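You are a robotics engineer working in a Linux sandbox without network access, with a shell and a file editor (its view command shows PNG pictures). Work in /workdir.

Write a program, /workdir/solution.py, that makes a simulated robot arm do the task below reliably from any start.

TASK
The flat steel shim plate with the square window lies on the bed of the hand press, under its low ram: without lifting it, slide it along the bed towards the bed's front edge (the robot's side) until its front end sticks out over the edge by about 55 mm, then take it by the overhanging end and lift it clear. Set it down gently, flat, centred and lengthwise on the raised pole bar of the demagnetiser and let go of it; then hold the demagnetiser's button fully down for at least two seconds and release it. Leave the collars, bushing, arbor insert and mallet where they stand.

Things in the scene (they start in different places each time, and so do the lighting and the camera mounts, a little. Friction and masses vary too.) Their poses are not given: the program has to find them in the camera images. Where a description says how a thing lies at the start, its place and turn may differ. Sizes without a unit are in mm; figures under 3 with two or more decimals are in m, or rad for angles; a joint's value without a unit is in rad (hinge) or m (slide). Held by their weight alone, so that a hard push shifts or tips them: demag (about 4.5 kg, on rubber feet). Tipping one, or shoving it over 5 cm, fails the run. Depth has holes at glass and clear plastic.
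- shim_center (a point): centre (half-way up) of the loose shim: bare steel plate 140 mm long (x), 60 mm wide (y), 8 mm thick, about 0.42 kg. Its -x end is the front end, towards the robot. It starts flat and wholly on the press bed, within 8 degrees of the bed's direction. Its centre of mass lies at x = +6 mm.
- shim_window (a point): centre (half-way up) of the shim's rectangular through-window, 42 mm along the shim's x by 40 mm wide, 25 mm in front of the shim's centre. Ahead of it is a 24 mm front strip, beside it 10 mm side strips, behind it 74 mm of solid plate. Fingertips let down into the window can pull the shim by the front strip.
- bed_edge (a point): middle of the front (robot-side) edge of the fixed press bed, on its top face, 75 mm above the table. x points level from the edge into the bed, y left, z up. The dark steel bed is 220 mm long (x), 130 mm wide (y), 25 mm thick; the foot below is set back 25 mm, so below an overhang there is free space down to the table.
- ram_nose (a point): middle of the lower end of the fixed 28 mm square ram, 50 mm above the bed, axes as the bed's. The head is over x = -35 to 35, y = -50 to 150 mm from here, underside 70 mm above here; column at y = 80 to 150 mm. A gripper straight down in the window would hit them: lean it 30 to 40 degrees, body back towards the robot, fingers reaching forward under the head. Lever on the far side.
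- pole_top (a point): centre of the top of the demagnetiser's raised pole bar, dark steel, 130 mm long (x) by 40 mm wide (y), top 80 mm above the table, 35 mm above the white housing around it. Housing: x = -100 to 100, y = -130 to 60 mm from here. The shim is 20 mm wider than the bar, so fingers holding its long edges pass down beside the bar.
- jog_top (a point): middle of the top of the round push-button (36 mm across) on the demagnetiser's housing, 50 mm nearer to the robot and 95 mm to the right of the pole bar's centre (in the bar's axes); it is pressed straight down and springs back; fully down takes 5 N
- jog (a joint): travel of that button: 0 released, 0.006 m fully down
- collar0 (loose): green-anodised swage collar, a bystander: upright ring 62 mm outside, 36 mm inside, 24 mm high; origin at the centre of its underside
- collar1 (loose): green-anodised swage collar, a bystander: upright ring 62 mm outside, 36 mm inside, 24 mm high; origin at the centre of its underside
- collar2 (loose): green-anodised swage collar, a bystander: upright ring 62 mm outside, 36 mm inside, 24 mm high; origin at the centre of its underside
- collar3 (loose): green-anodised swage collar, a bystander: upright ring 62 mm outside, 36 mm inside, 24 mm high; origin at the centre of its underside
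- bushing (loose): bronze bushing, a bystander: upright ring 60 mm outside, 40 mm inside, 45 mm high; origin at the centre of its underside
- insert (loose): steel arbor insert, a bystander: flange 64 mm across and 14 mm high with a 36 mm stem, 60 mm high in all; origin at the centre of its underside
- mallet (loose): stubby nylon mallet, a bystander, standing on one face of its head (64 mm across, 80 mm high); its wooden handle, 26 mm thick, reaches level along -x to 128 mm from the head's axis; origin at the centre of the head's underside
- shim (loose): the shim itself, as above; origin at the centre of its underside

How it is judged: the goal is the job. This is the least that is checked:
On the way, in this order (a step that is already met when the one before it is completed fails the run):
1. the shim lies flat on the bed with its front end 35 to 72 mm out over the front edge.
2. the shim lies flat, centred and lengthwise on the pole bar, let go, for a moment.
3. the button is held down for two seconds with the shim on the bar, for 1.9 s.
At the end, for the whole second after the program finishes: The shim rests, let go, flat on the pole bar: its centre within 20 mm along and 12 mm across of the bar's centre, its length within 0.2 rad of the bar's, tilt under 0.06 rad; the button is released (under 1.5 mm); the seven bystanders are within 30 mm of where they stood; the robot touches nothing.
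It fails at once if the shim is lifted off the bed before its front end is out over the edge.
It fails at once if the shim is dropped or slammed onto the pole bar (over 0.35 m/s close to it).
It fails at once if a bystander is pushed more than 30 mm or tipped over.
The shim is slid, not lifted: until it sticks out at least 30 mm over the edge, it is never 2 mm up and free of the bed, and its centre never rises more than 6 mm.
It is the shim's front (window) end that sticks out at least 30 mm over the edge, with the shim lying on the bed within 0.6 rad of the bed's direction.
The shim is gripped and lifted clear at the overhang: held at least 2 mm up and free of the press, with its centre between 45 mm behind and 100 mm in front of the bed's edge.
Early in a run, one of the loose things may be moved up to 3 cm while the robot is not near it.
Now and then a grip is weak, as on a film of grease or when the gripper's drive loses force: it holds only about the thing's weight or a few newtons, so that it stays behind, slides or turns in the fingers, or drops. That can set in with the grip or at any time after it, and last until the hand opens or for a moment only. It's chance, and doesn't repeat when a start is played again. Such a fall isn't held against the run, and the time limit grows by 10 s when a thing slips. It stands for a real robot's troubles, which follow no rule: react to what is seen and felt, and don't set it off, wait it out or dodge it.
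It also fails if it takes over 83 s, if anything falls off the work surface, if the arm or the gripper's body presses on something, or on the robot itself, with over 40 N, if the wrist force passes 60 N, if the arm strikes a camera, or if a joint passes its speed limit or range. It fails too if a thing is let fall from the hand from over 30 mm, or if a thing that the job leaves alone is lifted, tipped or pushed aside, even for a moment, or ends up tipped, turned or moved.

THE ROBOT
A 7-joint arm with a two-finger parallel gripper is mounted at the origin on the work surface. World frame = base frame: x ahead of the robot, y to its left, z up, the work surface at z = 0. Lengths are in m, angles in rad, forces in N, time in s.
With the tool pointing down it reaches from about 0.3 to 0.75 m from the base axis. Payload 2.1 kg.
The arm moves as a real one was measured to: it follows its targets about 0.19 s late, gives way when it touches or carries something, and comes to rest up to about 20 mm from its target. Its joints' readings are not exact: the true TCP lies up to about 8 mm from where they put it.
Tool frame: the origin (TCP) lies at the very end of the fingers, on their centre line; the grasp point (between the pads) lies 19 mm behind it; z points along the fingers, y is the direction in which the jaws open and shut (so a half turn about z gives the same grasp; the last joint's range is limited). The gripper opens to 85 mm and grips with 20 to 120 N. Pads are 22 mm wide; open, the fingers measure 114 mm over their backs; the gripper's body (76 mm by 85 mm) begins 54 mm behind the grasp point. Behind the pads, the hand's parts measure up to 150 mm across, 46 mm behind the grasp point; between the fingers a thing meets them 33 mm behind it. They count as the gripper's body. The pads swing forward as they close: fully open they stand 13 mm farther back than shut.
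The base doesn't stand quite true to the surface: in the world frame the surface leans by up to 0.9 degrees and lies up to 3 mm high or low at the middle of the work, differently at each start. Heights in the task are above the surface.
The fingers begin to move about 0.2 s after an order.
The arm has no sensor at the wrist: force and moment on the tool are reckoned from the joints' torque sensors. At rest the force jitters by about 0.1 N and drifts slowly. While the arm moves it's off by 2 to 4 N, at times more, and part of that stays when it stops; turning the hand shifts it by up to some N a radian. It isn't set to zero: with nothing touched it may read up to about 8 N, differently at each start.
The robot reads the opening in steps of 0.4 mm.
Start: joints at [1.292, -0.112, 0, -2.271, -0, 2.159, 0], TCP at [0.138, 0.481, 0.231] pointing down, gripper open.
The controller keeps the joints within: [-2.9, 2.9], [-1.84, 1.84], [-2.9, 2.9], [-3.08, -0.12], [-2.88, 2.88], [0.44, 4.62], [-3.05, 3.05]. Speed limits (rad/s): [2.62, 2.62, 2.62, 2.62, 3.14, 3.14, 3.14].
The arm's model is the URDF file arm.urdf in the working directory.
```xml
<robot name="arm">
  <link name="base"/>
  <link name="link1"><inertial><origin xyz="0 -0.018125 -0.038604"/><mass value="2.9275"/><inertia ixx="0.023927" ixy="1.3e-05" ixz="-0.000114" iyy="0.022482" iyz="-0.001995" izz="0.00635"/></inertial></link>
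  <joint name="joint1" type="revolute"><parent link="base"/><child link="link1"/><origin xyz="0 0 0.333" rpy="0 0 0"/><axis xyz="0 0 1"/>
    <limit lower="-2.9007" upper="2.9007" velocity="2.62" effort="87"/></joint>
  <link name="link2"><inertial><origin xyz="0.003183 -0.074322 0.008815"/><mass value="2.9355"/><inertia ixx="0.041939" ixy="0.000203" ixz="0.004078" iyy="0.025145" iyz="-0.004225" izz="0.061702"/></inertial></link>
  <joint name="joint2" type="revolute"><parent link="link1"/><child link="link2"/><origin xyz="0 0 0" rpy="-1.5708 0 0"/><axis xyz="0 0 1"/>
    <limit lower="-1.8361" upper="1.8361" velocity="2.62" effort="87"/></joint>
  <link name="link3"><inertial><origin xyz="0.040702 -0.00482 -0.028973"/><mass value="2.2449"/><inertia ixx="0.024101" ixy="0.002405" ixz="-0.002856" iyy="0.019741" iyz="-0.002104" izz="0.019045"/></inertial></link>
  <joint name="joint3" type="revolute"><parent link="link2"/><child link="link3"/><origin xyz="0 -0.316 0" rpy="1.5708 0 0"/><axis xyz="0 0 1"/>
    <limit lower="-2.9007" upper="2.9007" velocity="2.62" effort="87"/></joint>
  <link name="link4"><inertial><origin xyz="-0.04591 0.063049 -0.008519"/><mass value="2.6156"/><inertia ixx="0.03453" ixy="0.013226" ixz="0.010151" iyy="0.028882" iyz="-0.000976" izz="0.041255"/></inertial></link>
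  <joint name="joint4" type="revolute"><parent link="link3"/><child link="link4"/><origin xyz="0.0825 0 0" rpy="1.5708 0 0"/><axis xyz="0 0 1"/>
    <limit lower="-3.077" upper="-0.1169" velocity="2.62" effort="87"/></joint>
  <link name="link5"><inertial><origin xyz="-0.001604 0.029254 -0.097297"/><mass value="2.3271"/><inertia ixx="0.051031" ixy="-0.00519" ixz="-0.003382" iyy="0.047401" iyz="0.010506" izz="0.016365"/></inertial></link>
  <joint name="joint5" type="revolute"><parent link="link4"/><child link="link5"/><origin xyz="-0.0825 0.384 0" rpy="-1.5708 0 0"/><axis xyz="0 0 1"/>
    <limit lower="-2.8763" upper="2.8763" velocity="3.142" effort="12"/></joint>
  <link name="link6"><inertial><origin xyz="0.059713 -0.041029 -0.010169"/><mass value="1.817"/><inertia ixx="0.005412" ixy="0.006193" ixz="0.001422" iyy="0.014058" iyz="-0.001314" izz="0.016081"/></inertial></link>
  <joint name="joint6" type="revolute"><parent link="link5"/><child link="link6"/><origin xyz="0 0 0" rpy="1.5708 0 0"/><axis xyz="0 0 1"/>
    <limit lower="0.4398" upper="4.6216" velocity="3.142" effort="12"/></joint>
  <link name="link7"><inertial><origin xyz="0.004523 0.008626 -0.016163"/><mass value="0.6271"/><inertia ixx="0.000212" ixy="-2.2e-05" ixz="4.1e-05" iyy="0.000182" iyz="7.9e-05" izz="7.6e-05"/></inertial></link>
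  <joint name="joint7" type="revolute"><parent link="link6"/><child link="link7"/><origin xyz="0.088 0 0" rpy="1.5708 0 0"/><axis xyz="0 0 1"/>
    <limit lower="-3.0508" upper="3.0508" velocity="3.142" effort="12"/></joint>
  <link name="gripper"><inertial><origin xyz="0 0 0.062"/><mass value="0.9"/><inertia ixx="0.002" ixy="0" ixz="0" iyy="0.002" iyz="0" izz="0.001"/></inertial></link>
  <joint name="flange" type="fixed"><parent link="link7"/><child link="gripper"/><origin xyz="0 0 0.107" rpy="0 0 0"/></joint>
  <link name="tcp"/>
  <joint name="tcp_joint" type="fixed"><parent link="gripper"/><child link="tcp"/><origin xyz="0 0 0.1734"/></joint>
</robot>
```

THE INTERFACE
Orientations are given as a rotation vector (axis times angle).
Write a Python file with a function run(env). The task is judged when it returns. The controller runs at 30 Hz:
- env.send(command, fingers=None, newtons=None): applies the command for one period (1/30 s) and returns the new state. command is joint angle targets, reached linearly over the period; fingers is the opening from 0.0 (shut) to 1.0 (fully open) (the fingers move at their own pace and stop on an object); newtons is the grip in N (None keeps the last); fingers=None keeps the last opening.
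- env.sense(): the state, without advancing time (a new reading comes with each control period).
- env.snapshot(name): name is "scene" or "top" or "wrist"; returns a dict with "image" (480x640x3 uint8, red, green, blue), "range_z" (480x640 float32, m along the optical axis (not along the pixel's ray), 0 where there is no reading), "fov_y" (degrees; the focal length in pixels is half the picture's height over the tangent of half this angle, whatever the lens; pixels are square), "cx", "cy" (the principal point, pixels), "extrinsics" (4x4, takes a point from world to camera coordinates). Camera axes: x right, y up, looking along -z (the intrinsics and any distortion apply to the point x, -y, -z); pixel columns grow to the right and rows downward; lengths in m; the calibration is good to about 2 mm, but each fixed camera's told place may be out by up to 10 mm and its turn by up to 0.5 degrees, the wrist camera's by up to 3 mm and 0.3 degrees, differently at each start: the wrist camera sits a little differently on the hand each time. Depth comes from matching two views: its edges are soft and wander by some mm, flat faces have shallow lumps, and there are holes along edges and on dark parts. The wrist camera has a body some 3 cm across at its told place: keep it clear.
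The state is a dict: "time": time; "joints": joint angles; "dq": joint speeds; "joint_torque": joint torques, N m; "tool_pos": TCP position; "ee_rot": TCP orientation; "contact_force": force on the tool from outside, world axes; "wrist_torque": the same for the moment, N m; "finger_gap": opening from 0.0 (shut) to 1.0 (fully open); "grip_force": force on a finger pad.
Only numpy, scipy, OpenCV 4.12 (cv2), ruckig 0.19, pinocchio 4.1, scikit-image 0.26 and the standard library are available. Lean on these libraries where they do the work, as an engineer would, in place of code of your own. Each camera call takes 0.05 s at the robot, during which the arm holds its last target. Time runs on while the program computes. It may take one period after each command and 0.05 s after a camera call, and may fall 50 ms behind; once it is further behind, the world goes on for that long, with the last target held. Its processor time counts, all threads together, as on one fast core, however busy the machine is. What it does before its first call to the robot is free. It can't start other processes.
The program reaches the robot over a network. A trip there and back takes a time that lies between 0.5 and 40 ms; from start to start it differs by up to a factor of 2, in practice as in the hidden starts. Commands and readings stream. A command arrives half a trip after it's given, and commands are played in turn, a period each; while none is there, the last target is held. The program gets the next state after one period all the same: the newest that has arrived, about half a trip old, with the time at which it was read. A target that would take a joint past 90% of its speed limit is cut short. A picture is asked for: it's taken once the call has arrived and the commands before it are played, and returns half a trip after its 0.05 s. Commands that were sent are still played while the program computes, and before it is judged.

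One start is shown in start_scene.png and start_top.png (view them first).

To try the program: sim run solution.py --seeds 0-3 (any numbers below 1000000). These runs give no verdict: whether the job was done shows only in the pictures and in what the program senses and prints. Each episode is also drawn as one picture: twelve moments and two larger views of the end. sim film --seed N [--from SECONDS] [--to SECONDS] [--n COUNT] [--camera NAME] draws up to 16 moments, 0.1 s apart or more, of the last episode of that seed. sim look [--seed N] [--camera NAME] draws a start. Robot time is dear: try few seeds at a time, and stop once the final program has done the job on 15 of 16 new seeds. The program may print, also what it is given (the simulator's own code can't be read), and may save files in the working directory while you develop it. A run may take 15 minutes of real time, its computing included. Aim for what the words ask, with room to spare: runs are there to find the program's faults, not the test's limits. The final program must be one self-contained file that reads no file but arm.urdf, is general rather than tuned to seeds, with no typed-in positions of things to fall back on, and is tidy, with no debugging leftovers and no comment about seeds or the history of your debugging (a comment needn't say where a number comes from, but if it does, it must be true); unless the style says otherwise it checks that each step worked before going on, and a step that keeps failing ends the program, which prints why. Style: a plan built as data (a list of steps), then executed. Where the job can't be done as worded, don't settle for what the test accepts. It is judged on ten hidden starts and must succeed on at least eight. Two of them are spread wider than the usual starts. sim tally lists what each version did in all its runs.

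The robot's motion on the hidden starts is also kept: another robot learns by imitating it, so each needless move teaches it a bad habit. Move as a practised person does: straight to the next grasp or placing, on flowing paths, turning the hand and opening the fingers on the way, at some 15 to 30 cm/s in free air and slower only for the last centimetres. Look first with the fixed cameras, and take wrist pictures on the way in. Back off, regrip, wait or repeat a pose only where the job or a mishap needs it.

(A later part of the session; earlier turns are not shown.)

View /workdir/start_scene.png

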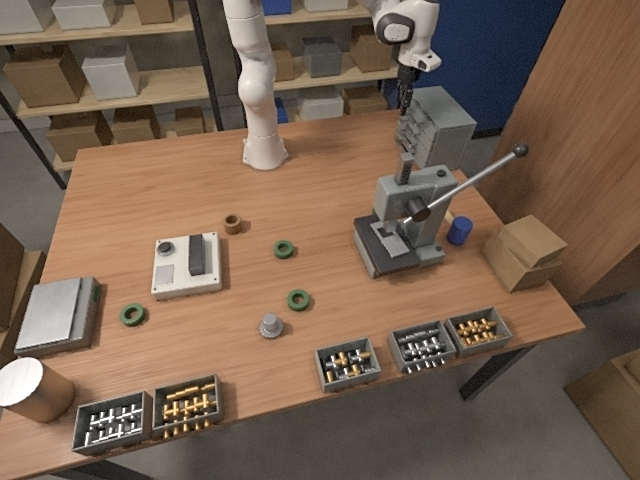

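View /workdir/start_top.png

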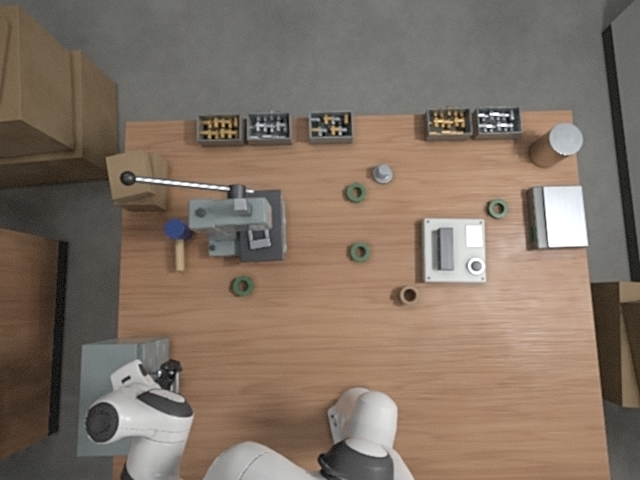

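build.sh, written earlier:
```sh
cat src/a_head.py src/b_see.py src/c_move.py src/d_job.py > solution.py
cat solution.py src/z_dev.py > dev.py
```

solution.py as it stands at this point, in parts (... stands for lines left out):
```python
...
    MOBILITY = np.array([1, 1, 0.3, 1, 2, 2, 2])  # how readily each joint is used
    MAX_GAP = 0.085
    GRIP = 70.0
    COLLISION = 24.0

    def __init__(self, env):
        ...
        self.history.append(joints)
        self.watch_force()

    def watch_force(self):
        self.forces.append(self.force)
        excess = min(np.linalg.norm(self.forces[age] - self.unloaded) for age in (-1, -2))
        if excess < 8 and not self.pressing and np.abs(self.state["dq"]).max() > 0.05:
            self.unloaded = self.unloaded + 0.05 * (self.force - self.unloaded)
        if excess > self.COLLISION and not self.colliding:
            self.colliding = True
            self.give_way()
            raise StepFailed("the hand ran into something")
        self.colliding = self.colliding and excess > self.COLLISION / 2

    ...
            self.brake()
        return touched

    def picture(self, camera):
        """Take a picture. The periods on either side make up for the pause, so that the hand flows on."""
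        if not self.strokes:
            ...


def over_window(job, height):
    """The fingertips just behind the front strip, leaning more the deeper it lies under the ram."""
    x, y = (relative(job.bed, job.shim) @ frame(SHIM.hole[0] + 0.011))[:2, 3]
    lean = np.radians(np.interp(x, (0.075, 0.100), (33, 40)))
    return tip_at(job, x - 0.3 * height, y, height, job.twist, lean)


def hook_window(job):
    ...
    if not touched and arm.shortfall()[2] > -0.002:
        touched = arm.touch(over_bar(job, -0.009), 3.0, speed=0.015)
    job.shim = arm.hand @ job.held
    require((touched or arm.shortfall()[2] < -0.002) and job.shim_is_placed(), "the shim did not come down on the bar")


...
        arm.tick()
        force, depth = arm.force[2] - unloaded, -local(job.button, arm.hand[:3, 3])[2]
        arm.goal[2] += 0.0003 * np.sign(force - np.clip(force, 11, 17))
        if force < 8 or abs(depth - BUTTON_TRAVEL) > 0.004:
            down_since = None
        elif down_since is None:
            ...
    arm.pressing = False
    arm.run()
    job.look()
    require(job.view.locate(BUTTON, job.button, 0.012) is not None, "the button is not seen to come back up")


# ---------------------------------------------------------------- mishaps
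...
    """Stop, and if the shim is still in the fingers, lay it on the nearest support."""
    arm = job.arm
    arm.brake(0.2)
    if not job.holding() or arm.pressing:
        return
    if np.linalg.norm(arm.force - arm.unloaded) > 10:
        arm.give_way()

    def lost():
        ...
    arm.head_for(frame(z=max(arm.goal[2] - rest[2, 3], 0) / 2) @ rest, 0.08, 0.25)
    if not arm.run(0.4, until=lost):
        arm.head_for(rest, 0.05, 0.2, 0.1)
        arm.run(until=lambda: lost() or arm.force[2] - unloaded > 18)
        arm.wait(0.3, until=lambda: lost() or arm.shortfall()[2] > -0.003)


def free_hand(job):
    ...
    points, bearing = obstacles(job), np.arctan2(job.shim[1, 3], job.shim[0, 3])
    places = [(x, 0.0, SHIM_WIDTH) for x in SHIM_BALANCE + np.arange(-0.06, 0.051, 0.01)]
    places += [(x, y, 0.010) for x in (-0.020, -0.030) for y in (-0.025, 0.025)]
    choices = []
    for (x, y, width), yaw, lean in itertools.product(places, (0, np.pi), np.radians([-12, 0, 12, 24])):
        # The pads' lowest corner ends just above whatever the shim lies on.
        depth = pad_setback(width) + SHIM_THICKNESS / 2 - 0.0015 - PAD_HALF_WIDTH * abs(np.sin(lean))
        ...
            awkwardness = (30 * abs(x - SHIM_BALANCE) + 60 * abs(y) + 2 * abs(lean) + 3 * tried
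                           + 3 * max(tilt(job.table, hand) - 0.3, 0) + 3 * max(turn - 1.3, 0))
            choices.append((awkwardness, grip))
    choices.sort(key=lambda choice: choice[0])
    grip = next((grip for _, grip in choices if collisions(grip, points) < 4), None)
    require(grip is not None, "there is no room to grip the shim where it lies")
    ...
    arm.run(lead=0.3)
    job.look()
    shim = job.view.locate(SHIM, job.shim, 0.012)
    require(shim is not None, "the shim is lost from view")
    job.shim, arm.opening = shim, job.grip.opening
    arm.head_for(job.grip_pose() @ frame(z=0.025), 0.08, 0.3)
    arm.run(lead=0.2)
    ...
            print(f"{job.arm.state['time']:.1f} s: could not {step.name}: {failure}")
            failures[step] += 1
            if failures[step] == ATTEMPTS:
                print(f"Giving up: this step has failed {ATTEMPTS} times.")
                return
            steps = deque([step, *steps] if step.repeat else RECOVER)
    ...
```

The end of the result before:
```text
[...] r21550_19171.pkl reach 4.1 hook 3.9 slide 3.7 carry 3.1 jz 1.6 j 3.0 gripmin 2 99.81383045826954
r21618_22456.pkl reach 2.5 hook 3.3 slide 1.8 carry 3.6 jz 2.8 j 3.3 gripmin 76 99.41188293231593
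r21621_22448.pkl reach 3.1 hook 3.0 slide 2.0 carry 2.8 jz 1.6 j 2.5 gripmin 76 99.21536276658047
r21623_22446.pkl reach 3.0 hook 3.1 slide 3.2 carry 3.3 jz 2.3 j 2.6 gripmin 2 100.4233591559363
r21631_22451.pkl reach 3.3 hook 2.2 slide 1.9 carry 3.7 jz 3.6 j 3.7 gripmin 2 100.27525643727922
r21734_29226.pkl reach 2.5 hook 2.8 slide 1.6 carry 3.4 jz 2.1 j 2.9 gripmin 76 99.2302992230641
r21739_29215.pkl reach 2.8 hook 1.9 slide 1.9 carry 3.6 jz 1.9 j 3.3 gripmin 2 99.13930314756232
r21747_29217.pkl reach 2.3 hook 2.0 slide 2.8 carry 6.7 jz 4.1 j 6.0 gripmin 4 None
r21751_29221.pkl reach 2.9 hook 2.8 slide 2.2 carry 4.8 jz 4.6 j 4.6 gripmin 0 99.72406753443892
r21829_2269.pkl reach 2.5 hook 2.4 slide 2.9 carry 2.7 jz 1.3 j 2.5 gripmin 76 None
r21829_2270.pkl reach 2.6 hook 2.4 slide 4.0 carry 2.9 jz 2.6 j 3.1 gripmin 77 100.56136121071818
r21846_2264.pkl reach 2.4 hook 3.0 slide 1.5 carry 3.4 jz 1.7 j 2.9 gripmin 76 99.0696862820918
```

```bash
cd /workdir; python - <<'E'
from solution import *
import pickle
from scipy.spatial.transform import Rotation as R
np.set_printoptions(precision=1,suppress=True,linewidth=150)
L=pickle.load(open('data/r21458_17247.pkl','rb'));k=[x for x in L['know'] if x[0]=='hook_window'][0][2]
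for c,s,aim,f in L['ticks']:
    if 3<s['time']<5.2:
        T=np.eye(4);T[:3,:3]=R.from_rotvec(s['ee_rot']).as_matrix();T[:3,3]=s['tool_pos'];h=relative(k['bed'],T@TOOL_TO_HAND)
        print(round(s['time'],2),(h@frame(-.011))[:3,3]*1e3,np.degrees(coordinates(h)[3:]),s['contact_force'],round(s['grip_force'],1),round(s['finger_gap']*85),s['joints'][3:].round(2))
E
```

```text
3.02 [16.7  1.7 56.3] [-1.4 31.5 -0.3] [0.8 0.  3.2] 0.0 28 [-2.7 -1.3  3.   1.5]
3.06 [21.4  1.7 54.9] [-1.3 32.  -0.3] [1.7 0.3 3.9] 0.0 23 [-2.7 -1.3  3.   1.6]
3.09 [26.1  1.8 53.4] [-1.3 32.5 -0.3] [ 1.1 -0.8  3.4] 0.0 17 [-2.7 -1.4  3.   1.6]
3.12 [30.8  1.9 51.7] [-1.2 32.9 -0.3] [ 1.2 -0.9  4.3] 0.0 12 [-2.7 -1.4  3.   1.6]
3.16 [35.5  2.  49.9] [-1.1 33.4 -0.4] [ 0.7 -0.4  4.6] 0.0 7 [-2.6 -1.5  3.   1.7]
3.19 [40.2  2.2 48.1] [-1.  33.8 -0.4] [ 1.3 -0.1  3.9] 0.0 2 [-2.6 -1.5  3.   1.7]
3.23 [44.9  2.4 46.2] [-1.  34.3 -0.3] [1.4 0.3 4.1] 0.0 0 [-2.6 -1.6  3.   1.8]
3.26 [49.5  2.7 44.3] [-0.9 34.7 -0.3] [1.4 0.1 3.6] 0.0 0 [-2.6 -1.6  3.   1.8]
3.29 [54.1  3.  42.4] [-0.9 35.2 -0.2] [ 1.3 -1.2  3.7] 0.0 0 [-2.6 -1.7  3.   1.9]
3.33 [58.7  3.3 40.4] [-0.8 35.6 -0.2] [ 0.8 -0.3  3.5] 0.0 0 [-2.5 -1.7  3.   1.9]
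3.36 [63.3  3.3 38.5] [-0.8 36.  -0.1] [ 1.5 -0.7  3.9] 0.0 0 [-2.5 -1.8  3.   2. ]
3.48 [77.8  3.  32.7] [-0.6 37.4 -0.2] [ 0.9 -0.1  4.6] 0.0 0 [-2.5 -1.9  3.   2.1]
3.51 [81.4  3.  31.3] [-0.6 37.8 -0.2] [ 1.6 -0.2  4. ] 0.0 0 [-2.5 -1.9  3.   2.1]
3.54 [84.4  3.2 30.1] [-0.5 38.  -0.2] [ 1.6 -1.   3.7] 0.0 0 [-2.5 -1.9  3.   2.1]
3.58 [86.4  3.5 28.7] [-0.5 38.2 -0.2] [-5.5 -0.8  6.4] 2.7 0 [-2.4 -2.   3.   2.1]
3.61 [87.2  3.7 27. ] [-0.5 38.2 -0.2] [ 0.7 -1.   3.4] 0.0 0 [-2.4 -2.   3.   2.1]
3.64 [88.2  3.6 26. ] [-0.4 38.3 -0.3] [ 0.7 -0.7  3.1] 0.0 0 [-2.4 -2.   3.   2.2]
3.67 [88.9  3.7 25.3] [-0.4 38.3 -0.3] [-1.6 -0.9  3.8] 0.8 0 [-2.4 -2.   3.   2.2]
3.71 [89.3  3.7 24.6] [-0.3 38.4 -0.3] [-0.5 -0.4  3.9] 0.3 0 [-2.4 -2.   3.   2.2]
3.74 [89.7  3.7 24.1] [-0.3 38.4 -0.3] [-0.6 -0.1  4.1] 0.2 0 [-2.4 -2.   3.   2.2]
3.77 [90.   3.6 23.6] [-0.3 38.4 -0.3] [ 0.2 -0.7  4. ] 0.0 0 [-2.4 -2.   3.   2.2]
3.81 [90.3  3.6 23.1] [-0.2 38.5 -0.3] [ 0.5 -0.6  4.2] 0.0 0 [-2.4 -2.   3.   2.2]
3.84 [90.7  3.6 22.5] [-0.2 38.5 -0.3] [ 0.5 -0.6  3.7] 0.0 0 [-2.4 -2.   3.   2.2]
3.88 [91.1  3.5 21.7] [-0.2 38.5 -0.3] [ 0.2 -0.4  3.8] 0.0 0 [-2.4 -2.   3.   2.2]
3.91 [91.4  3.5 20.7] [-0.2 38.5 -0.2] [0.6 0.2 3.6] 0.0 0 [-2.4 -2.   3.   2.2]
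3.94 [91.8  3.4 19.5] [-0.2 38.5 -0.2] [0.7 0.8 3.3] 0.0 0 [-2.4 -2.   3.   2.2]
3.98 [92.2  3.3 18.3] [-0.2 38.5 -0.2] [0.9 0.7 3.2] 0.0 0 [-2.4 -2.   3.   2.2]
4.01 [92.6  3.2 16.9] [-0.2 38.5 -0.2] [0.7 0.2 3.6] 0.0 0 [-2.4 -2.1  3.   2.2]
4.04 [92.9  3.1 15.3] [-0.2 38.5 -0.2] [1.1 0.1 4.2] 0.0 0 [-2.4 -2.1  3.   2.2]
4.08 [93.2  3.1 13.7] [-0.2 38.5 -0.2] [1.3 0.2 4.7] 0.0 0 [-2.4 -2.1  3.   2.3]
4.11 [93.3  3.1 12.1] [-0.2 38.5 -0.1] [ 1.2 -0.1  4.5] 0.0 0 [-2.4 -2.1  3.   2.3]
4.14 [93.4  3.2 10.5] [-0.2 38.5 -0.1] [ 1.3 -0.2  4.6] 0.0 0 [-2.4 -2.1  3.   2.3]
4.17 [93.4  3.3  8.9] [-0.2 38.4 -0.1] [ 1.2 -0.6  3.9] 0.0 0 [-2.4 -2.1  3.   2.3]
4.21 [93.4  3.4  7.5] [-0.2 38.4 -0.1] [ 1.6 -0.4  4.2] 0.0 0 [-2.4 -2.1  3.   2.3]
4.24 [93.4  3.6  6.2] [-0.2 38.3 -0.1] [ 1.7 -0.4  4.3] 0.0 0 [-2.4 -2.1  3.   2.3]
4.28 [93.3  3.8  5. ] [-0.1 38.3 -0. ] [ 0.9 -0.1  4.2] 0.0 0 [-2.4 -2.1  3.   2.3]
4.31 [93.2  3.9  4. ] [-0.1 38.2 -0. ] [ 1.1 -0.3  4.2] 0.0 0 [-2.4 -2.1  3.   2.3]
4.34 [93.2  3.9  3.2] [-0.1 38.2 -0. ] [ 1.1 -0.2  4.2] 0.0 0 [-2.4 -2.1  3.   2.3]
4.38 [93.3  3.9  2.5] [-0.1 38.1 -0. ] [ 1.2 -0.3  3.9] 0.0 0 [-2.4 -2.1  3.   2.3]
4.41 [93.3  3.9  2. ] [-0.1 38.1 -0. ] [ 1.2 -0.4  3.9] 0.0 0 [-2.4 -2.1  3.   2.3]
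4.44 [93.4  3.9  1.7] [-0.1 38.1 -0. ] [ 1.2 -0.6  3.9] 0.0 0 [-2.4 -2.1  3.   2.3]
4.47 [93.4  3.8  1.5] [-0.1 38.1 -0. ] [ 1.4 -0.9  3.7] 0.0 0 [-2.4 -2.1  3.   2.3]
4.51 [93.4  3.8  1.5] [-0.  38.1 -0. ] [ 1.2 -0.8  3.7] 0.0 0 [-2.4 -2.1  3.   2.3]
4.54 [93.4  3.8  1.5] [-0.  38.1 -0. ] [ 1.3 -1.1  3.9] 0.0 0 [-2.4 -2.1  3.   2.3]
4.58 [93.4  3.8  1.5] [-0.  38.1 -0. ] [ 1.2 -0.9  4. ] 0.0 0 [-2.4 -2.1  3.   2.3]
4.61 [93.4  3.8  1.5] [-0.  38.1 -0. ] [ 1.1 -1.1  4. ] 0.0 0 [-2.4 -2.1  3.   2.3]
4.64 [93.4  3.8  1.5] [-0.  38.1 -0. ] [ 1.1 -0.9  3.9] 0.0 0 [-2.4 -2.1  3.   2.3]
4.67 [93.4  3.8  1.5] [-0.  38.1 -0. ] [ 1.1 -1.   4. ] 0.0 0 [-2.4 -2.1  3.   2.3]
4.71 [93.3  3.8  1.6] [-0.  38.1 -0. ] [ 1.  -0.9  3.8] 0.0 0 [-2.4 -2.1  3.   2.3]
4.74 [93.3  3.8  1.6] [-0.  38.1 -0. ] [ 1.  -1.   3.8] 0.0 0 [-2.4 -2.1  3.   2.3]
4.78 [93.3  3.8  1.6] [-0.  38.1 -0. ] [ 0.9 -1.1  3.9] 0.0 0 [-2.4 -2.1  3.   2.3]
4.81 [93.2  3.8  1.6] [-0.  38.1 -0. ] [ 0.9 -1.   3.7] 0.0 0 [-2.4 -2.1  3.   2.3]
4.84 [93.   3.8  1.7] [-0.1 38.1 -0. ] [ 1.2 -0.9  3.6] 0.0 0 [-2.4 -2.1  3.   2.3]
4.88 [92.6  3.9  1.7] [-0.1 38.  -0. ] [ 1.  -0.6  3.5] 0.0 0 [-2.4 -2.1  3.   2.3]
4.91 [91.9  4.2  1.8] [-0.1 37.9  0. ] [ 1.  -0.5  3.7] 0.0 0 [-2.4 -2.1  3.   2.3]
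4.94 [91.   4.5  1.8] [-0.1 37.7  0. ] [ 1.  -0.9  3.8] 0.0 0 [-2.4 -2.1  3.   2.3]
4.97 [89.8  4.7  1.8] [-0.1 37.5  0.1] [ 0.7 -1.3  3.8] 0.0 0 [-2.4 -2.1  3.   2.3]
5.01 [88.4  4.8  1.8] [-0.  37.2  0.1] [ 0.3 -0.5  3.6] 0.0 0 [-2.4 -2.1  3.   2.3]
5.04 [86.8  4.9  1.9] [-0.  36.9  0.1] [3.1 0.2 3. ] 1.2 0 [-2.4 -2.1  3.   2.2]
5.08 [85.5  4.7  2.1] [-0.  36.5  0. ] [ 1.3 -0.4  3.5] 0.2 0 [-2.4 -2.   3.   2.2]
5.11 [83.8  4.5  2.3] [-0.  36.1 -0. ] [ 2.  -0.4  3.5] 0.2 0 [-2.4 -2.   3.   2.2]
5.14 [82.   4.4  2.5] [-0.  35.7 -0. ] [ 2.  -0.5  3. ] 0.4 0 [-2.4 -2.   3.   2.2]
5.17 [79.8  4.2  2.7] [-0.  35.2 -0. ] [ 3.2 -0.6  2.8] 0.5 0 [-2.4 -2.   3.   2.1]
```

```bash
cd /workdir; python - <<'E'
s=open('src/c_move.py').read()
s=s.replace("""        if excess < 8 and not self.pressing and np.abs(self.state["dq"]).max() > 0.05:
""","""        moving = not self.pressing and np.abs(self.state["dq"]).max() > 0.05
        if moving and (excess < 8 or np.linalg.norm(self.shortfall()) < 0.003):
""").replace("""    def watch_force(self):
""","""    def watch_force(self):
        \"\"\"Follow the drift of the force reading in free motion, and stop at a collision.\"\"\"
""").replace("""    def picture(""","""    def halt(self):
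        self.env.send(self.state["joints"])

    def picture(""").replace("    COLLISION = 24.0","    COLLISION_FORCE = 24.0").replace("self.COLLISION ","self.COLLISION_FORCE ")
open('src/c_move.py','w').write(s)
s=open('src/d_job.py').read()
s=s.replace('''    """The fingertips just behind the front strip, leaning more the deeper it lies under the ram."""
    x, y = (relative(job.bed, job.shim) @ frame(SHIM.hole[0] + 0.011))[:2, 3]
    lean = np.radians(np.interp(x, (0.075, 0.100), (33, 40)))
    return tip_at(job, x - 0.3 * height, y, height, job.twist, lean)
''','''    """The fingers aimed just behind the front strip, leaning more the deeper it lies under the ram."""
    x, y = (relative(job.bed, job.shim) @ frame(SHIM.hole[0] + 0.014))[:2, 3]
    lean = np.radians(np.interp(x, (0.075, 0.102, 0.115), (33, 40, 50)))
    return tip_at(job, x - height * np.tan(lean), y, height, job.twist, lean)
''')
s=s.replace("abs(depth - BUTTON_TRAVEL) > 0.004:","not BUTTON_TRAVEL / 2 < depth < 2 * BUTTON_TRAVEL:")
s=s.replace('''    require(job.view.locate(BUTTON, job.button, 0.012) is not None, "the button is not seen to come back up")
''','''    job.see_bar(0.012, 0.008)
    risen = job.view.locate(BUTTON, job.bar @ BUTTON_FROM_BAR, 0.012)
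    require(risen is not None, "the button is not seen to come back up")
''')
s=s.replace("""    if not job.holding() or arm.pressing:
        return
    if np.linalg.norm(arm.force - arm.unloaded) > 10:
""","""    if not job.holding():
        return
    if arm.pressing or np.linalg.norm(arm.force - arm.unloaded) > 10:
""")
s=s.replace("""        arm.run(until=lambda: lost() or arm.force[2] - unloaded > 18)
        arm.wait(0.3, until=lambda: lost() or arm.shortfall()[2] > -0.003)
""","""        if not arm.run(until=lambda: lost() or arm.force[2] - unloaded > 18):
            arm.wait(0.3, until=lambda: arm.shortfall()[2] > -0.003)
""")
a=s.index("    for (x, y, width), yaw, lean in");b=s.index("    choices.sort")
s=s[:a]+'''    for (x, y, width), yaw, lean, beyond in itertools.product(places, (0, np.pi), leans, (0.008, -0.0015)):
        # The pads' lowest corner ends beyond the shim's underside if there is room, else just short of it.
        depth = pad_setback(width) + SHIM_THICKNESS / 2 + beyond - PAD_HALF_WIDTH * abs(np.sin(lean))
        grip = Grip(Grip.pose(x, y, depth, yaw, lean), width, width + 0.016)
        hand = job.shim @ grip.hand
        turn, slant = np.arccos(np.cos(coordinates(hand)[3] - bearing)), tilt(job.table, hand)
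        wrist_reach = np.linalg.norm((hand @ frame(z=0.28))[:2, 3])
        tried = any(np.linalg.norm((other.hand - grip.hand)[:3, 3]) < 0.015 for other in job.blocked_grips)
        if turn < 2.0 and slant < 0.8 and 0.285 < wrist_reach < 0.76:
            awkwardness = (30 * abs(x - SHIM_BALANCE) + 60 * abs(y) + 2 * abs(lean) - 20 * beyond + 3 * tried
                           + 3 * max(slant - 0.3, 0) + 3 * max(turn - 1.3, 0))
            choices.append((awkwardness, grip))
'''+s[b:]
s=s.replace("    choices = []\n","    leans, choices = np.radians([-12, 0, 12, 24]), []\n")
s=s.replace('''    require(shim is not None, "the shim is lost from view")
    job.shim, arm.opening''','''    if shim is None:
        arm.run()
        shim = job.view.find_shim()
    require(shim is not None and np.linalg.norm(relative(job.shim, shim) - np.eye(4)) < 0.2, "the shim is lost from view")
    job.shim, arm.opening''')
s=s.replace("""                print(f"Giving up""","""                job.arm.halt()
                print(f"Giving up""")
s=s.replace('''    require((touched or arm.shortfall()[2] < -0.002) and job.shim_is_placed(), "the shim did not come down on the bar")''','''    require(touched or arm.shortfall()[2] < -0.002, "the bar was not felt")
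    require(job.shim_is_placed(), "the shim did not come down square on the bar")''')
open('src/d_job.py','w').write(s)
E
sh build.sh; awk 'length>120{print FILENAME": "FNR}' solution.py; python -m pyflakes solution.py 2>&1 | head; wc -l solution.py; sed -n '/^# -* the job/,$p' solution.py
```

```text
solution.py: 1092
1145 solution.py
# ---------------------------------------------------------------- the job

OVERHANG, LEAST_OVERHANG = 0.055, 0.047
SHIM_WEIGHT, SHIM_BALANCE = 4.1, 0.006
PAD_HALF_WIDTH = 0.011
CARRY_LEAN = np.radians(12)
CARRY_HEIGHT = 0.075  # of the shim above the bed and the pole bar, at the top of its arc
CLEAR_HEIGHT = 0.19  # of the hand above the table, where even a dangling shim touches nothing


@dataclass(frozen=True)
class Grip:
    """A way to hold the shim: the hand in the shim's frame, the width gripped, the opening before."""
    hand: np.ndarray
    width: float = SHIM_WIDTH
    opening: float = Arm.MAX_GAP

    @staticmethod
    def pose(x, y, depth, yaw=0.0, lean=0.0):
        """The hand's pose with the TCP by depth beyond the shim's middle plane."""
        return frame(x, y, -SHIM_THICKNESS / 2, yaw, lean) @ frame(z=-depth)


class Job:
    """The robot and what it knows of the scene."""

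    def __init__(self, env):
        self.arm = Arm(env)
        self.overview = self.view = None  # the fixed camera's picture and the last wrist picture
        self.table = self.bed = self.bar = self.button = self.shim = None
        self.mount = None  # the wrist camera in the hand's frame
        self.correction = np.eye(4)  # from the wrist camera's told frame to its true one
        self.twist = 0.0  # the hand's turn from the bed's direction while it leans under the head
        self.grip = None
        self.blocked_grips = []
        self.held = None  # the shim in the hand's frame, while it is gripped
        self.lifted = False  # whether the shim has been taken from the press yet

    def look(self):
        self.view = View(self.arm.picture("wrist"), 2, self.correction)

    def hand_in_view(self):
        return self.view.camera @ np.linalg.inv(self.mount)

    def see_bed(self, reach, height_reach):
        """Update the bed's pose from the last wrist picture."""
        bed = self.view.refit(BED, self.bed, reach, height_reach)
        if bed is not None:
            self.bed = bed
        return bed is not None

    def see_bar(self, reach, height_reach):
        """Update the pole bar's pose from its housing, which the shim does not hide."""
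        rise = BAR_HEIGHT - HOUSING_HEIGHT
        housing = self.view.refit(HOUSING, self.bar @ frame(z=-rise), reach, height_reach)
        if housing is not None:
            self.bar = housing @ frame(z=rise)
        return housing is not None

    def see_shim_on(self, support, centre, reach, yaw=0.0):
        """Update the pose of the shim, lying flat on a support about the given point."""
        guess = support @ frame(*centre, SHIM_THICKNESS, yaw)
        shim = self.view.locate(SHIM, guess, reach, np.radians(np.arange(-24, 25, 6)))
        if shim is None or tilt(support, shim) > 0.05:
            return False
        x, y, _, yaw = coordinates(relative(support, shim))[:4]
        self.shim = support @ frame(x, y, SHIM_THICKNESS, yaw)
        return True

    def shim_rests_on(self, support):
        return tilt(support, self.shim) < 0.05 and abs(relative(support, self.shim)[2, 3] - SHIM_THICKNESS) < 0.005

    def shim_is_placed(self):
        x, y, _, yaw = coordinates(relative(self.bar, self.shim))[:4]
        return self.shim_rests_on(self.bar) and abs(x) < 0.012 and abs(y) < 0.007 and abs(np.sin(yaw)) < 0.1

    def overhang(self):
        return -(relative(self.bed, self.shim) @ frame(-SHIM_LENGTH / 2))[0, 3]

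    def grip_pose(self):
        return self.shim @ self.grip.hand

    def holding(self):
        arm = self.arm
        squeezing = arm.opening == 0 or arm.state["grip_force"] > 0.5
        return self.held is not None and squeezing and -0.006 < arm.gap - self.grip.width < 0.004

    def open_fingers(self, opening, enough):
        """Open the fingers, and wait until they have passed the gap that is enough to go on."""
        self.arm.opening, self.arm.load, self.held = opening, 0.0, None
        require(self.arm.wait(1.5, until=lambda: self.arm.gap > enough), "the fingers do not open")

    def feel_hold(self):
        require(self.holding(), "the shim is not between the fingers")
        require(self.arm.state["grip_force"] > self.arm.GRIP / 2, "the grip is weak")

    def check_hold(self, most_turn=0.26):
        """See how the shim sits in the fingers now. A slight turn is made up for when it is set down."""
        self.feel_hold()
        self.look()
        hand, pads = self.hand_in_view(), frame(z=0.012)
        for turn in (0.0, 0.12, 0.24):
            guess = hand @ pads @ frame(lean=-np.copysign(turn, self.held[0, 3])) @ relative(pads, self.held)
            shim = self.view.locate(SHIM, guess, 0.009, least_area=0.0015)
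            if shim is not None:
                break
        require(shim is not None and tilt(hand, shim @ self.grip.hand) < most_turn, "the shim slipped in the fingers")
        self.held = relative(hand, shim)

    def run_holding(self, lead):
        """Play the strokes, and look at the shim whenever the load jolts."""
        arm = self.arm

        def jolted():
            self.feel_hold()
            require(np.linalg.norm(arm.force - arm.unloaded) < 10, "the shim struck something")
            change = arm.force - arm.steady_force()
            return abs(change[2]) > 3.0 or np.linalg.norm(change) > 5.0

        while arm.run(lead, until=jolted):
            self.check_hold()


def survey(job):
    arm = job.arm
    wrist = View(arm.picture("wrist"), 1)
    told = relative(arm.hand, wrist.camera)
    job.mount = frame(*-wrist.fingertip_error(arm.hand)) @ told
    job.correction = relative(told, job.mount)
    for camera in ("top", "scene"):
        job.overview = View(arm.picture(camera), 1)
        job.table = job.overview.table()
        job.bed = job.overview.find_fixture(job.table, [(BED, BED_HEIGHT), (HEAD, HEAD_HEIGHT)])
        job.bar = job.overview.find_fixture(job.table, [(BAR, BAR_HEIGHT), (HOUSING, HOUSING_HEIGHT)])
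        if job.bed is not None and job.bar is not None:
            break
    require(job.bed is not None, "the press is not in view")
    require(job.bar is not None, "the demagnetiser is not in view")
    # Leaning in the arm's own plane would straighten the wrist, so the hand is kept turned out of it.
    x, y, _, yaw = coordinates(job.bed)[:4]
    bearing = np.arctan2(y, x) - yaw
    if abs(bearing) < 0.2:
        job.twist = bearing - np.copysign(0.2, bearing + 0.05)


def reach_press(job):
    arm, rough = job.arm, job.bed
    height = max(local(rough, arm.hand[:3, 3])[2], 0.08)
    arm.head_for(rough @ frame(-0.05, 0, height, job.twist, np.radians(18)))
    arm.run(lead=0.8)
    arm.head_for(rough @ frame(-0.005, 0, 0.07, job.twist, np.radians(28)), 0.15, 0.4)
    for lead in (0.7, 0.35, 0.0):
        arm.run(lead)
        job.look()
        if job.see_bed(0.06, 0.025) and job.see_shim_on(job.bed, (0.105, 0), 0.06):
            # The fixed camera's error at the press is much the same elsewhere on the table.
            error = frame(*(job.bed - rough)[:3, 3])
            job.table, job.bar = error @ job.table, error @ job.bar
            return
    raise StepFailed("the shim is not seen on the bed")


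def tip_at(job, x, y, height, yaw, lean):
    """The hand's pose that puts the shut fingers' lowest edge at a point of the bed."""
    return job.bed @ frame(x, y, height, yaw, lean) @ frame(PAD_HALF_WIDTH)


def tip_on_bed(job):
    return (relative(job.bed, job.arm.hand) @ frame(-PAD_HALF_WIDTH))[:3, 3]


def over_window(job, height):
    """The fingers aimed just behind the front strip, leaning more the deeper it lies under the ram."""
    x, y = (relative(job.bed, job.shim) @ frame(SHIM.hole[0] + 0.014))[:2, 3]
    lean = np.radians(np.interp(x, (0.075, 0.102, 0.115), (33, 40, 50)))
    return tip_at(job, x - height * np.tan(lean), y, height, job.twist, lean)


def hook_window(job):
    arm = job.arm
    arm.opening = 0.0
    arm.head_for(over_window(job, 0.026), 0.15, 0.35, duration=1.2)
    arm.run(lead=0.45)
    job.look()
    job.see_bed(0.012, 0.006)
    require(job.see_shim_on(job.bed, relative(job.bed, job.shim)[:2, 3], 0.036), "the shim is lost from view")
    if np.linalg.norm(over_window(job, 0.026)[:3, 3] - arm.goal[:3]) > 0.007:
        arm.head_for(over_window(job, 0.026), 0.1, 0.35)
        arm.run(lead=0.25)
    require(arm.wait(1.0, until=lambda: arm.gap < 0.010), "the fingers do not shut")
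    arm.touch(over_window(job, 0.0025), 5.0)
    arm.pressing = False
    require(tip_on_bed(job)[2] < 0.0055, "the fingertips did not get down into the window")


def slide_out(job):
    """Pull by the front strip, righting the hand as it leaves the head; then lift out and open."""
    arm = job.arm
    x, y = SHIM.hole[0] + SHIM_LENGTH / 2 - OVERHANG + 0.002, tip_on_bed(job)[1]
    arm.head_for(tip_at(job, x, y, 0.003, 0, CARRY_LEAN), 0.09, 0.2)
    arm.run(lead=0.1)
    arm.head_for(tip_at(job, x + 0.004, y, 0.016, 0, CARRY_LEAN), 0.08, 0.3)
    arm.wait(0.13)
    job.open_fingers(arm.MAX_GAP, SHIM_WIDTH)
    job.look()
    job.see_bed(0.012, 0.005)
    require(job.see_shim_on(job.bed, (SHIM_LENGTH / 2 - OVERHANG, y), 0.03), "the shim did not follow the fingers")
    require(job.overhang() > LEAST_OVERHANG, f"the shim sticks out only {job.overhang() * 1000:.0f} mm")
    job.grip = overhang_grip(job)


def overhang_grip(job):
    """Across the long edges, as near to the bed as keeps both pads off its front face."""
    x, _, _, yaw = coordinates(relative(job.bed, job.shim))[:4]
    clearance = 0.018 + 0.045 * abs(np.sin(yaw))
    return Grip(Grip.pose(-(x + clearance) / np.cos(yaw), 0, 0.017, lean=CARRY_LEAN))


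def grip_shim(job):
    arm = job.arm
    unloaded = arm.steady_force()[2]
    arm.head_for(job.grip_pose(), 0.08, 0.3, 0.2)
    if arm.run(0.1, until=lambda: arm.force[2] - unloaded > 7 or arm.shortfall()[2] < -0.006):
        job.blocked_grips.append(job.grip)
        raise StepFailed("the fingers landed on something")
    arm.opening = 0.0
    arm.wait(0.2)
    arm.wait(1.0, until=lambda: arm.state["grip_force"] > 0.8 * arm.GRIP or arm.gap < job.grip.width - 0.008)
    job.held = relative(arm.hand, job.shim)
    job.feel_hold()


def lift(job):
    arm = job.arm
    arm.load = SHIM_WEIGHT
    arm.head_for(job.grip_pose() @ frame(z=0.036), 0.07, 0.25)
    arm.run(lead=0.45)
    job.check_hold(most_turn=0.06)
    job.lifted = True


def over_bar(job, height):
    """The hand's pose that holds the shim level and lengthwise above the middle of the bar."""
    turn = 0.0 if job.held[0, 0] > 0 else np.pi
    return job.bar @ frame(z=SHIM_THICKNESS + height, yaw=turn) @ np.linalg.inv(job.held)


def carry(job):
    """Carry the shim in an arc that keeps off the press's head, and find the bar on the way."""
    arm = job.arm
    start, end = (coordinates(relative(job.bed, pose)) for pose in (frame(*arm.goal), over_bar(job, CARRY_HEIGHT)))
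    if start[2] < 0.01:  # picked up from lower than the bed: first rise above the bystanders
        arm.head_for(job.bed @ frame(*start[:2], end[2] - 0.02, *start[3:]), 0.2, 0.5)
        job.run_holding(lead=0.4)
    top = (start + end) / 2
    top[2] = end[2]
    if start[1] > -0.15:
        top[1] = min(top[1], -0.15)
        top[0] = min(top[0], start[0] + 0.15 * (start[1] - top[1]))
    arm.head_for(job.bed @ frame(*top))
    job.run_holding(lead=0.58)
    arm.head_for(over_bar(job, 0.045))
    job.check_hold()
    for lead in (0.6, 0.25, 0.0):
        job.run_holding(lead)
        job.check_hold()
        if job.see_bar(0.06, 0.02):
            return
    raise StepFailed("the pole bar is not seen")


def set_down(job):
    arm = job.arm
    for _ in range(3):
        arm.head_for(over_bar(job, 0.020), 0.1, 0.3)
        job.run_holding(lead=0.4)
        job.check_hold()
        if tilt(frame(*arm.goal), over_bar(job, 0)) < 0.04:
            break
    job.see_bar(0.012, 0.006)
    touched = arm.touch(over_bar(job, -0.004), 3.5)
    if not touched and arm.shortfall()[2] > -0.002:
        touched = arm.touch(over_bar(job, -0.009), 3.0, speed=0.015)
    job.shim = arm.hand @ job.held
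    require(touched or arm.shortfall()[2] < -0.002, "the bar was not felt")
    require(job.shim_is_placed(), "the shim did not come down square on the bar")


def let_go(job):
    arm = job.arm
    arm.pressing = True
    job.open_fingers(job.grip.opening, job.grip.width + 0.006)
    arm.pressing = False
    arm.head_for(frame(z=0.05) @ arm.hand, 0.12, 0.4)
    arm.run(lead=0.45)
    job.look()
    job.see_bar(0.024, 0.006)
    yaw = coordinates(relative(job.bar, job.shim))[3]
    require(job.see_shim_on(job.bar, (0, 0), 0.024, yaw) and job.shim_is_placed(), "the shim is not centred on the bar")


def reach_button(job):
    arm = job.arm
    expected = job.bar @ BUTTON_FROM_BAR
    arm.head_for(expected @ frame(z=0.045), 0.2, 0.5)
    arm.wait(0.1)
    arm.opening = 0.0
    seen = job.view.refit(BUTTON, expected, 0.012, 0.006)
    if seen is None:
        arm.run(lead=0.3)
        job.look()
        seen = job.view.refit(BUTTON, expected, 0.024, 0.008)
    require(seen is not None, "the button is not seen")
    job.button = expected @ frame(*relative(expected, seen)[:3, 3])
    arm.run(lead=0.5)
    arm.head_for(job.button @ frame(z=0.005), 0.08, 0.25)
    arm.run(lead=0.25)
    require(arm.gap < 0.005, "the fingers do not shut")


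def hold_button(job):
    """Push the button on to its stop and keep it there, with about twice the force that it needs."""
    arm = job.arm
    unloaded = arm.steady_force()[2]
    require(arm.touch(job.button @ frame(z=-0.025), 8.0, speed=0.025), "the button was not felt")
    down_since = None
    for _ in range(round(6 / DT)):
        arm.tick()
        force, depth = arm.force[2] - unloaded, -local(job.button, arm.hand[:3, 3])[2]
        arm.goal[2] += 0.0003 * np.sign(force - np.clip(force, 11, 17))
        if force < 8 or not BUTTON_TRAVEL / 2 < depth < 2 * BUTTON_TRAVEL:
            down_since = None
        elif down_since is None:
            down_since = arm.state["time"]
        elif arm.state["time"] - down_since > 2.3:
            return
    raise StepFailed(f"the button did not stay down ({force:.0f} N at {depth * 1000:.0f} mm)")


def release_button(job):
    arm = job.arm
    arm.head_for(job.button @ frame(z=0.05), 0.15, 0.4)
    arm.wait(0.35)
    arm.pressing = False
    arm.run()
    job.look()
    job.see_bar(0.012, 0.008)
    risen = job.view.locate(BUTTON, job.bar @ BUTTON_FROM_BAR, 0.012)
    require(risen is not None, "the button is not seen to come back up")


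# ---------------------------------------------------------------- mishaps

LAYING_GROUND = Face((-0.09, 0.20, -0.10, 0.10))  # the bare table needed around the hand's last pose


def laying_spot(job):
    """The nearest place in easy reach where a dangling shim can be laid on the bare table."""
    cell = 0.01
    points = local(job.overview.table(), job.overview.points)
    bare = raster(points[np.abs(points[:, 2]) < 0.01, :2], cell, WORK_RADIUS)
    things = raster(points[points[:, 2] > 0.016, :2], cell, WORK_RADIUS)
    tall = raster(points[points[:, 2] > 0.10, :2], cell, WORK_RADIUS)
    blocked = np.maximum.reduce([1 - bare, things, cv2.dilate(tall, np.ones((11, 11), np.uint8))])
    ticks = (np.arange(len(blocked)) - len(blocked) // 2) * cell
    spots = np.dstack(np.meshgrid(ticks, ticks, indexing="ij")) + job.table[:2, 3]
    here = coordinates(job.arm.hand)
    radius, bearing = np.linalg.norm(spots, axis=2), np.arctan2(spots[..., 1], spots[..., 0])
    usable = (radius > 0.34) & (radius < 0.68) & ((spots - job.bed[:2, 3]) @ job.bed[:2, 1] < -0.12)

    def score_at(yaw):
        ground = LAYING_GROUND.template(yaw, cell, LAYING_GROUND.radius, 0)
        cost = (0.02 * cv2.filter2D(blocked, -1, ground) + np.linalg.norm(spots - here[:2], axis=2)
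                + 0.08 * abs(yaw - here[3]))
        return np.where(usable & (np.abs(yaw - bearing) < 1.7), -cost, -np.inf)

    return job.table @ best_match(score_at, np.radians(np.arange(-90, 91, 15)), cell)[1]


def put_down(job):
    """Stop, and if the shim is still in the fingers, lay it on the nearest support."""
    arm = job.arm
    arm.brake(0.2)
    if not job.holding():
        return
    if arm.pressing or np.linalg.norm(arm.force - arm.unloaded) > 10:
        arm.give_way()

    def lost():
        return not job.holding()

    def above(pose, width):
        return (np.abs(local(pose, arm.hand[:3, 3])) < (0.04, width, 0.06)).all()

    supports = ((over_bar(job, 0), 0.012), (job.grip_pose(), 0.05))
    rest = next((pose for pose, width in supports if above(pose, width)), None)
    if rest is None:
        rise = CLEAR_HEIGHT - local(job.table, arm.hand[:3, 3])[2]
        arm.head_for(frame(z=rise) @ arm.hand, 0.15, 0.4)
        if arm.run(0.3, until=lost):
            return
        rest = laying_spot(job)
        for height, speed in ((CLEAR_HEIGHT, 0.2), (0.095, 0.12)):
            arm.head_for(rest @ frame(0.07, 0, height, lean=np.radians(20)), speed, 0.4)
            if arm.run(0.35, until=lost):
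                return
        job.look()
        rest = job.view.height_of(LAYING_GROUND, rest, 0.02)
    # With a light grip the shim swings level about the pads as its far end drags on the support.
    arm.opening = job.grip.width - 0.001
    unloaded = arm.steady_force()[2]
    arm.head_for(frame(z=max(arm.goal[2] - rest[2, 3], 0) / 2) @ rest, 0.08, 0.25)
    if not arm.run(0.4, until=lost):
        arm.head_for(rest, 0.05, 0.2, 0.1)
        if not arm.run(until=lambda: lost() or arm.force[2] - unloaded > 18):
            arm.wait(0.3, until=lambda: arm.shortfall()[2] > -0.003)


def free_hand(job):
    """Open the fingers. Empty ones first rise off what they touch and leave the press's head."""
    arm = job.arm
    arm.brake(0.2 if arm.strokes else DT)
    if np.linalg.norm(arm.shortfall()) > 0.004 or arm.pressing:
        arm.give_way()
    if job.holding():
        job.open_fingers(job.grip.opening, job.grip.opening - 0.005)
        return
    x, y, z = local(job.bed, arm.hand[:3, 3])
    if z < 0.018:
        arm.head_for(arm.hand @ frame(z=0.03), 0.1, 0.4)
        arm.run(lead=0.15)
    if x > 0 and abs(y) < 0.12:
        arm.head_for(job.bed @ frame(-0.02, y, max(z, 0.04), 0, CARRY_LEAN), 0.15, 0.4)
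        arm.run(lead=0.4)
    job.open_fingers(arm.MAX_GAP, arm.MAX_GAP - 0.005)
    arm.run()


def search(job):
    """Look for the shim from where the hand is, then from above, then along the way it was carried."""
    arm = job.arm
    here, high = coordinates(relative(job.table, arm.hand)), CLEAR_HEIGHT + 0.04
    route = np.linspace(*(coordinates(relative(job.table, pose)) for pose in (job.bed, job.bar)), 3)
    lookouts = [None] if here[2] > 0.04 else []
    if here[2] < 0.10:
        lookouts.append(frame(z=0.06) @ arm.hand)
    for point in [here, *sorted(route, key=lambda point: np.linalg.norm(point[:2] - here[:2]))]:
        lookouts.append(job.table @ frame(*point[:2], high, point[3]) @ frame(-0.06))
    for lookout in lookouts:
        if lookout is not None:
            arm.head_for(lookout)
            arm.run()
        job.look()
        shim = job.view.find_shim()
        if shim is not None:
            job.shim = shim
            job.see_bed(0.012, 0.005)
            job.see_bar(0.045, 0.015)
            return
    raise StepFailed("the shim is nowhere to be seen")


def obstacles(job):
    """Points around the shim: those seen last, less shim and hand, and the fixtures' known faces."""
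    points = job.view.surface_points()[::2]
    on_shim, on_hand = local(job.shim, points), local(job.hand_in_view(), points)
    is_shim = (Face(SHIM.box).distance(on_shim[:, 0], on_shim[:, 1]) < 0.004) & (np.abs(on_shim[:, 2] + 0.004) < 0.008)
    is_hand = (np.abs(on_hand[:, :2]) < (0.03, 0.085)).all(axis=1) & (on_hand[:, 2] > -0.003)
    parts = [points[~is_shim & ~is_hand]]
    faces = [(BED, job.bed), (BAR, job.bar), (BUTTON, job.bar @ BUTTON_FROM_BAR)]
    faces += [(HEAD, job.bed @ frame(z=z)) for z in np.linspace(0.12, HEAD_HEIGHT - BED_HEIGHT, 4)]
    for face, pose in faces:
        x, y = np.mgrid[face.box[0]:face.box[1]:0.004, face.box[2]:face.box[3]:0.004].reshape(2, -1)
        parts.append(local(np.linalg.inv(pose), np.c_[x, y, 0 * x][face.distance(x, y) <= 0]))
    points = np.vstack(parts)
    return local(job.shim, points[np.linalg.norm(points[:, :2] - job.shim[:2, 3], axis=1) < 0.2])


def pad_setback(gap):
    """How far the fingertips stand behind the TCP at a gap."""
    return 0.013 * (gap / Arm.MAX_GAP) ** 2.6


def collisions(grip, points):
    """How many points, given in the shim's frame, lie in the way of the hand as it comes in."""
    points = local(grip.hand, points)
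    points = points[points[:, 2] > pad_setback(grip.width) + 0.003]
    x, y, z = points[:, 0], np.abs(points[:, 1]), points[:, 2]
    fingers = (np.abs(x) < 0.016) & (y > grip.width / 2 + 0.002) & (y < grip.opening / 2 + 0.019)
    knuckles = (np.abs(x) < 0.024) & (y < 0.080) & (z > 0.05)
    body = (np.abs(x) < 0.046) & (y < 0.050) & (z > 0.07)
    camera = (np.abs(x + 0.084) < 0.03) & (y < 0.045) & (z > 0.115)
    wrist = (np.hypot(x, y) < 0.085) & (z > 0.17)
    return np.count_nonzero(fingers | knuckles | body | camera | wrist)


def free_grip(job):
    """A grip with room for the hand: across the long edges, or else on a strip beside the window."""
    points, bearing = obstacles(job), np.arctan2(job.shim[1, 3], job.shim[0, 3])
    places = [(x, 0.0, SHIM_WIDTH) for x in SHIM_BALANCE + np.arange(-0.06, 0.051, 0.01)]
    places += [(x, y, 0.010) for x in (-0.020, -0.030) for y in (-0.025, 0.025)]
    leans, choices = np.radians([-12, 0, 12, 24]), []
    for (x, y, width), yaw, lean, beyond in itertools.product(places, (0, np.pi), leans, (0.008, -0.0015)):
        # The pads' lowest corner ends beyond the shim's underside if there is room, else just short of it.
        depth = pad_setback(width) + SHIM_THICKNESS / 2 + beyond - PAD_HALF_WIDTH * abs(np.sin(lean))
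        grip = Grip(Grip.pose(x, y, depth, yaw, lean), width, width + 0.016)
        hand = job.shim @ grip.hand
        turn, slant = np.arccos(np.cos(coordinates(hand)[3] - bearing)), tilt(job.table, hand)
        wrist_reach = np.linalg.norm((hand @ frame(z=0.28))[:2, 3])
        tried = any(np.linalg.norm((other.hand - grip.hand)[:3, 3]) < 0.015 for other in job.blocked_grips)
        if turn < 2.0 and slant < 0.8 and 0.285 < wrist_reach < 0.76:
            awkwardness = (30 * abs(x - SHIM_BALANCE) + 60 * abs(y) + 2 * abs(lean) - 20 * beyond + 3 * tried
                           + 3 * max(slant - 0.3, 0) + 3 * max(turn - 1.3, 0))
            choices.append((awkwardness, grip))
    choices.sort(key=lambda choice: choice[0])
    grip = next((grip for _, grip in choices if collisions(grip, points) < 4), None)
    require(grip is not None, "there is no room to grip the shim where it lies")
    return grip


def choose_way_on(job):
    """Return the part of the plan that fits how the shim now lies."""
    if job.shim_is_placed():
        return [RISE] + DEMAGNETISE
    on_bed = job.shim_rests_on(job.bed) and BED.distance(*relative(job.bed, job.shim)[:2, 3]) < 0
    if on_bed and abs(coordinates(relative(job.bed, job.shim))[3]) < 0.4:
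        if job.overhang() <= LEAST_OVERHANG:
            return [RISE] + SLIDE + TRANSFER + DEMAGNETISE
        job.grip = overhang_grip(job)
    else:
        require(job.lifted or not on_bed, "the shim lies askew on the bed")
        job.grip = free_grip(job)
    return [REACH_SHIM] + TRANSFER + DEMAGNETISE


def rise_over_shim(job):
    arm = job.arm
    rise = job.shim[2, 3] + 0.025 - arm.hand[2, 3]
    if rise > 0.005:
        arm.head_for(frame(z=rise) @ arm.hand, 0.12, 0.4)
        arm.run(lead=0.15)


def reach_shim(job):
    """Bring the open fingers over the chosen grip, and correct it from a picture taken on the way."""
    arm = job.arm
    offset = coordinates(relative(job.grip_pose(), arm.hand))
    if (np.abs(offset) < (0.012, 0.004, 0.05, 0.06, 0.25, 0.06)).all() and arm.gap > job.grip.opening - 0.006:
        return
    rise_over_shim(job)
    above = job.grip_pose() @ frame(z=0.045)
    if np.linalg.norm((above - arm.hand)[:2, 3]) > 0.04 or abs(offset[3]) > 0.3:
        rise = job.table[2, 3] + 0.12 - arm.goal[2]
        if rise > 0:
            arm.head_for(frame(z=rise) @ frame(*arm.goal), 0.2, 0.5)
            arm.run(lead=0.25)
        arm.head_for(frame(z=max(job.table[2, 3] + 0.12 - above[2, 3], 0)) @ above)
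        arm.run(lead=0.4)
    arm.head_for(above, 0.15, 0.4)
    arm.run(lead=0.3)
    job.look()
    shim = job.view.locate(SHIM, job.shim, 0.012)
    if shim is None:
        arm.run()
        shim = job.view.find_shim()
    require(shim is not None and np.linalg.norm(relative(job.shim, shim) - np.eye(4)) < 0.2, "the shim is lost from view")
    job.shim, arm.opening = shim, job.grip.opening
    arm.head_for(job.grip_pose() @ frame(z=0.025), 0.08, 0.3)
    arm.run(lead=0.2)
    require(arm.wait(1.0, until=lambda: abs(arm.gap - arm.opening) < 0.004), "the fingers do not open")


# ---------------------------------------------------------------- the plan

@dataclass(frozen=True)
class Step:
    """The action raises StepFailed if its check fails. It may return the steps to go on with."""
    name: str
    action: Callable
    repeat: bool = False  # on failure, try the step again in place of going through RECOVER


RISE = Step("rise over the shim", rise_over_shim)
REACH_SHIM = Step("reach for the shim", reach_shim)
APPROACH = [Step("find the press and the demagnetiser", survey, repeat=True),
            Step("reach the press", reach_press)]
SLIDE = [Step("let the fingertips into the window", hook_window),
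         Step("slide the shim out", slide_out)]
TRANSFER = [Step("grip the shim", grip_shim),
            Step("lift the shim", lift),
            Step("carry the shim", carry),
            Step("set the shim on the bar", set_down),
            Step("let go", let_go)]
DEMAGNETISE = [Step("reach the button", reach_button),
               Step("hold the button down", hold_button),
               Step("release the button", release_button, repeat=True)]
RECOVER = [Step("put the shim down", put_down),
           Step("free the hand", free_hand),
           Step("find the shim", search),
           Step("choose how to go on", choose_way_on)]
PLAN = APPROACH + SLIDE + TRANSFER + DEMAGNETISE
ATTEMPTS = 4


def run(env):
    job, steps, failures = Job(env), deque(PLAN), Counter()
    while steps:
        step = steps.popleft()
        try:
            steps.extend(step.action(job) or ())
        except StepFailed as failure:
            print(f"{job.arm.state['time']:.1f} s: could not {step.name}: {failure}")
            failures[step] += 1
            if failures[step] == ATTEMPTS:
                job.arm.halt()
                print(f"Giving up: this step has failed {ATTEMPTS} times.")
                return
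            steps = deque([step, *steps] if step.repeat else RECOVER)
    print(f"Done after {job.arm.state['time']:.1f} s.")
```

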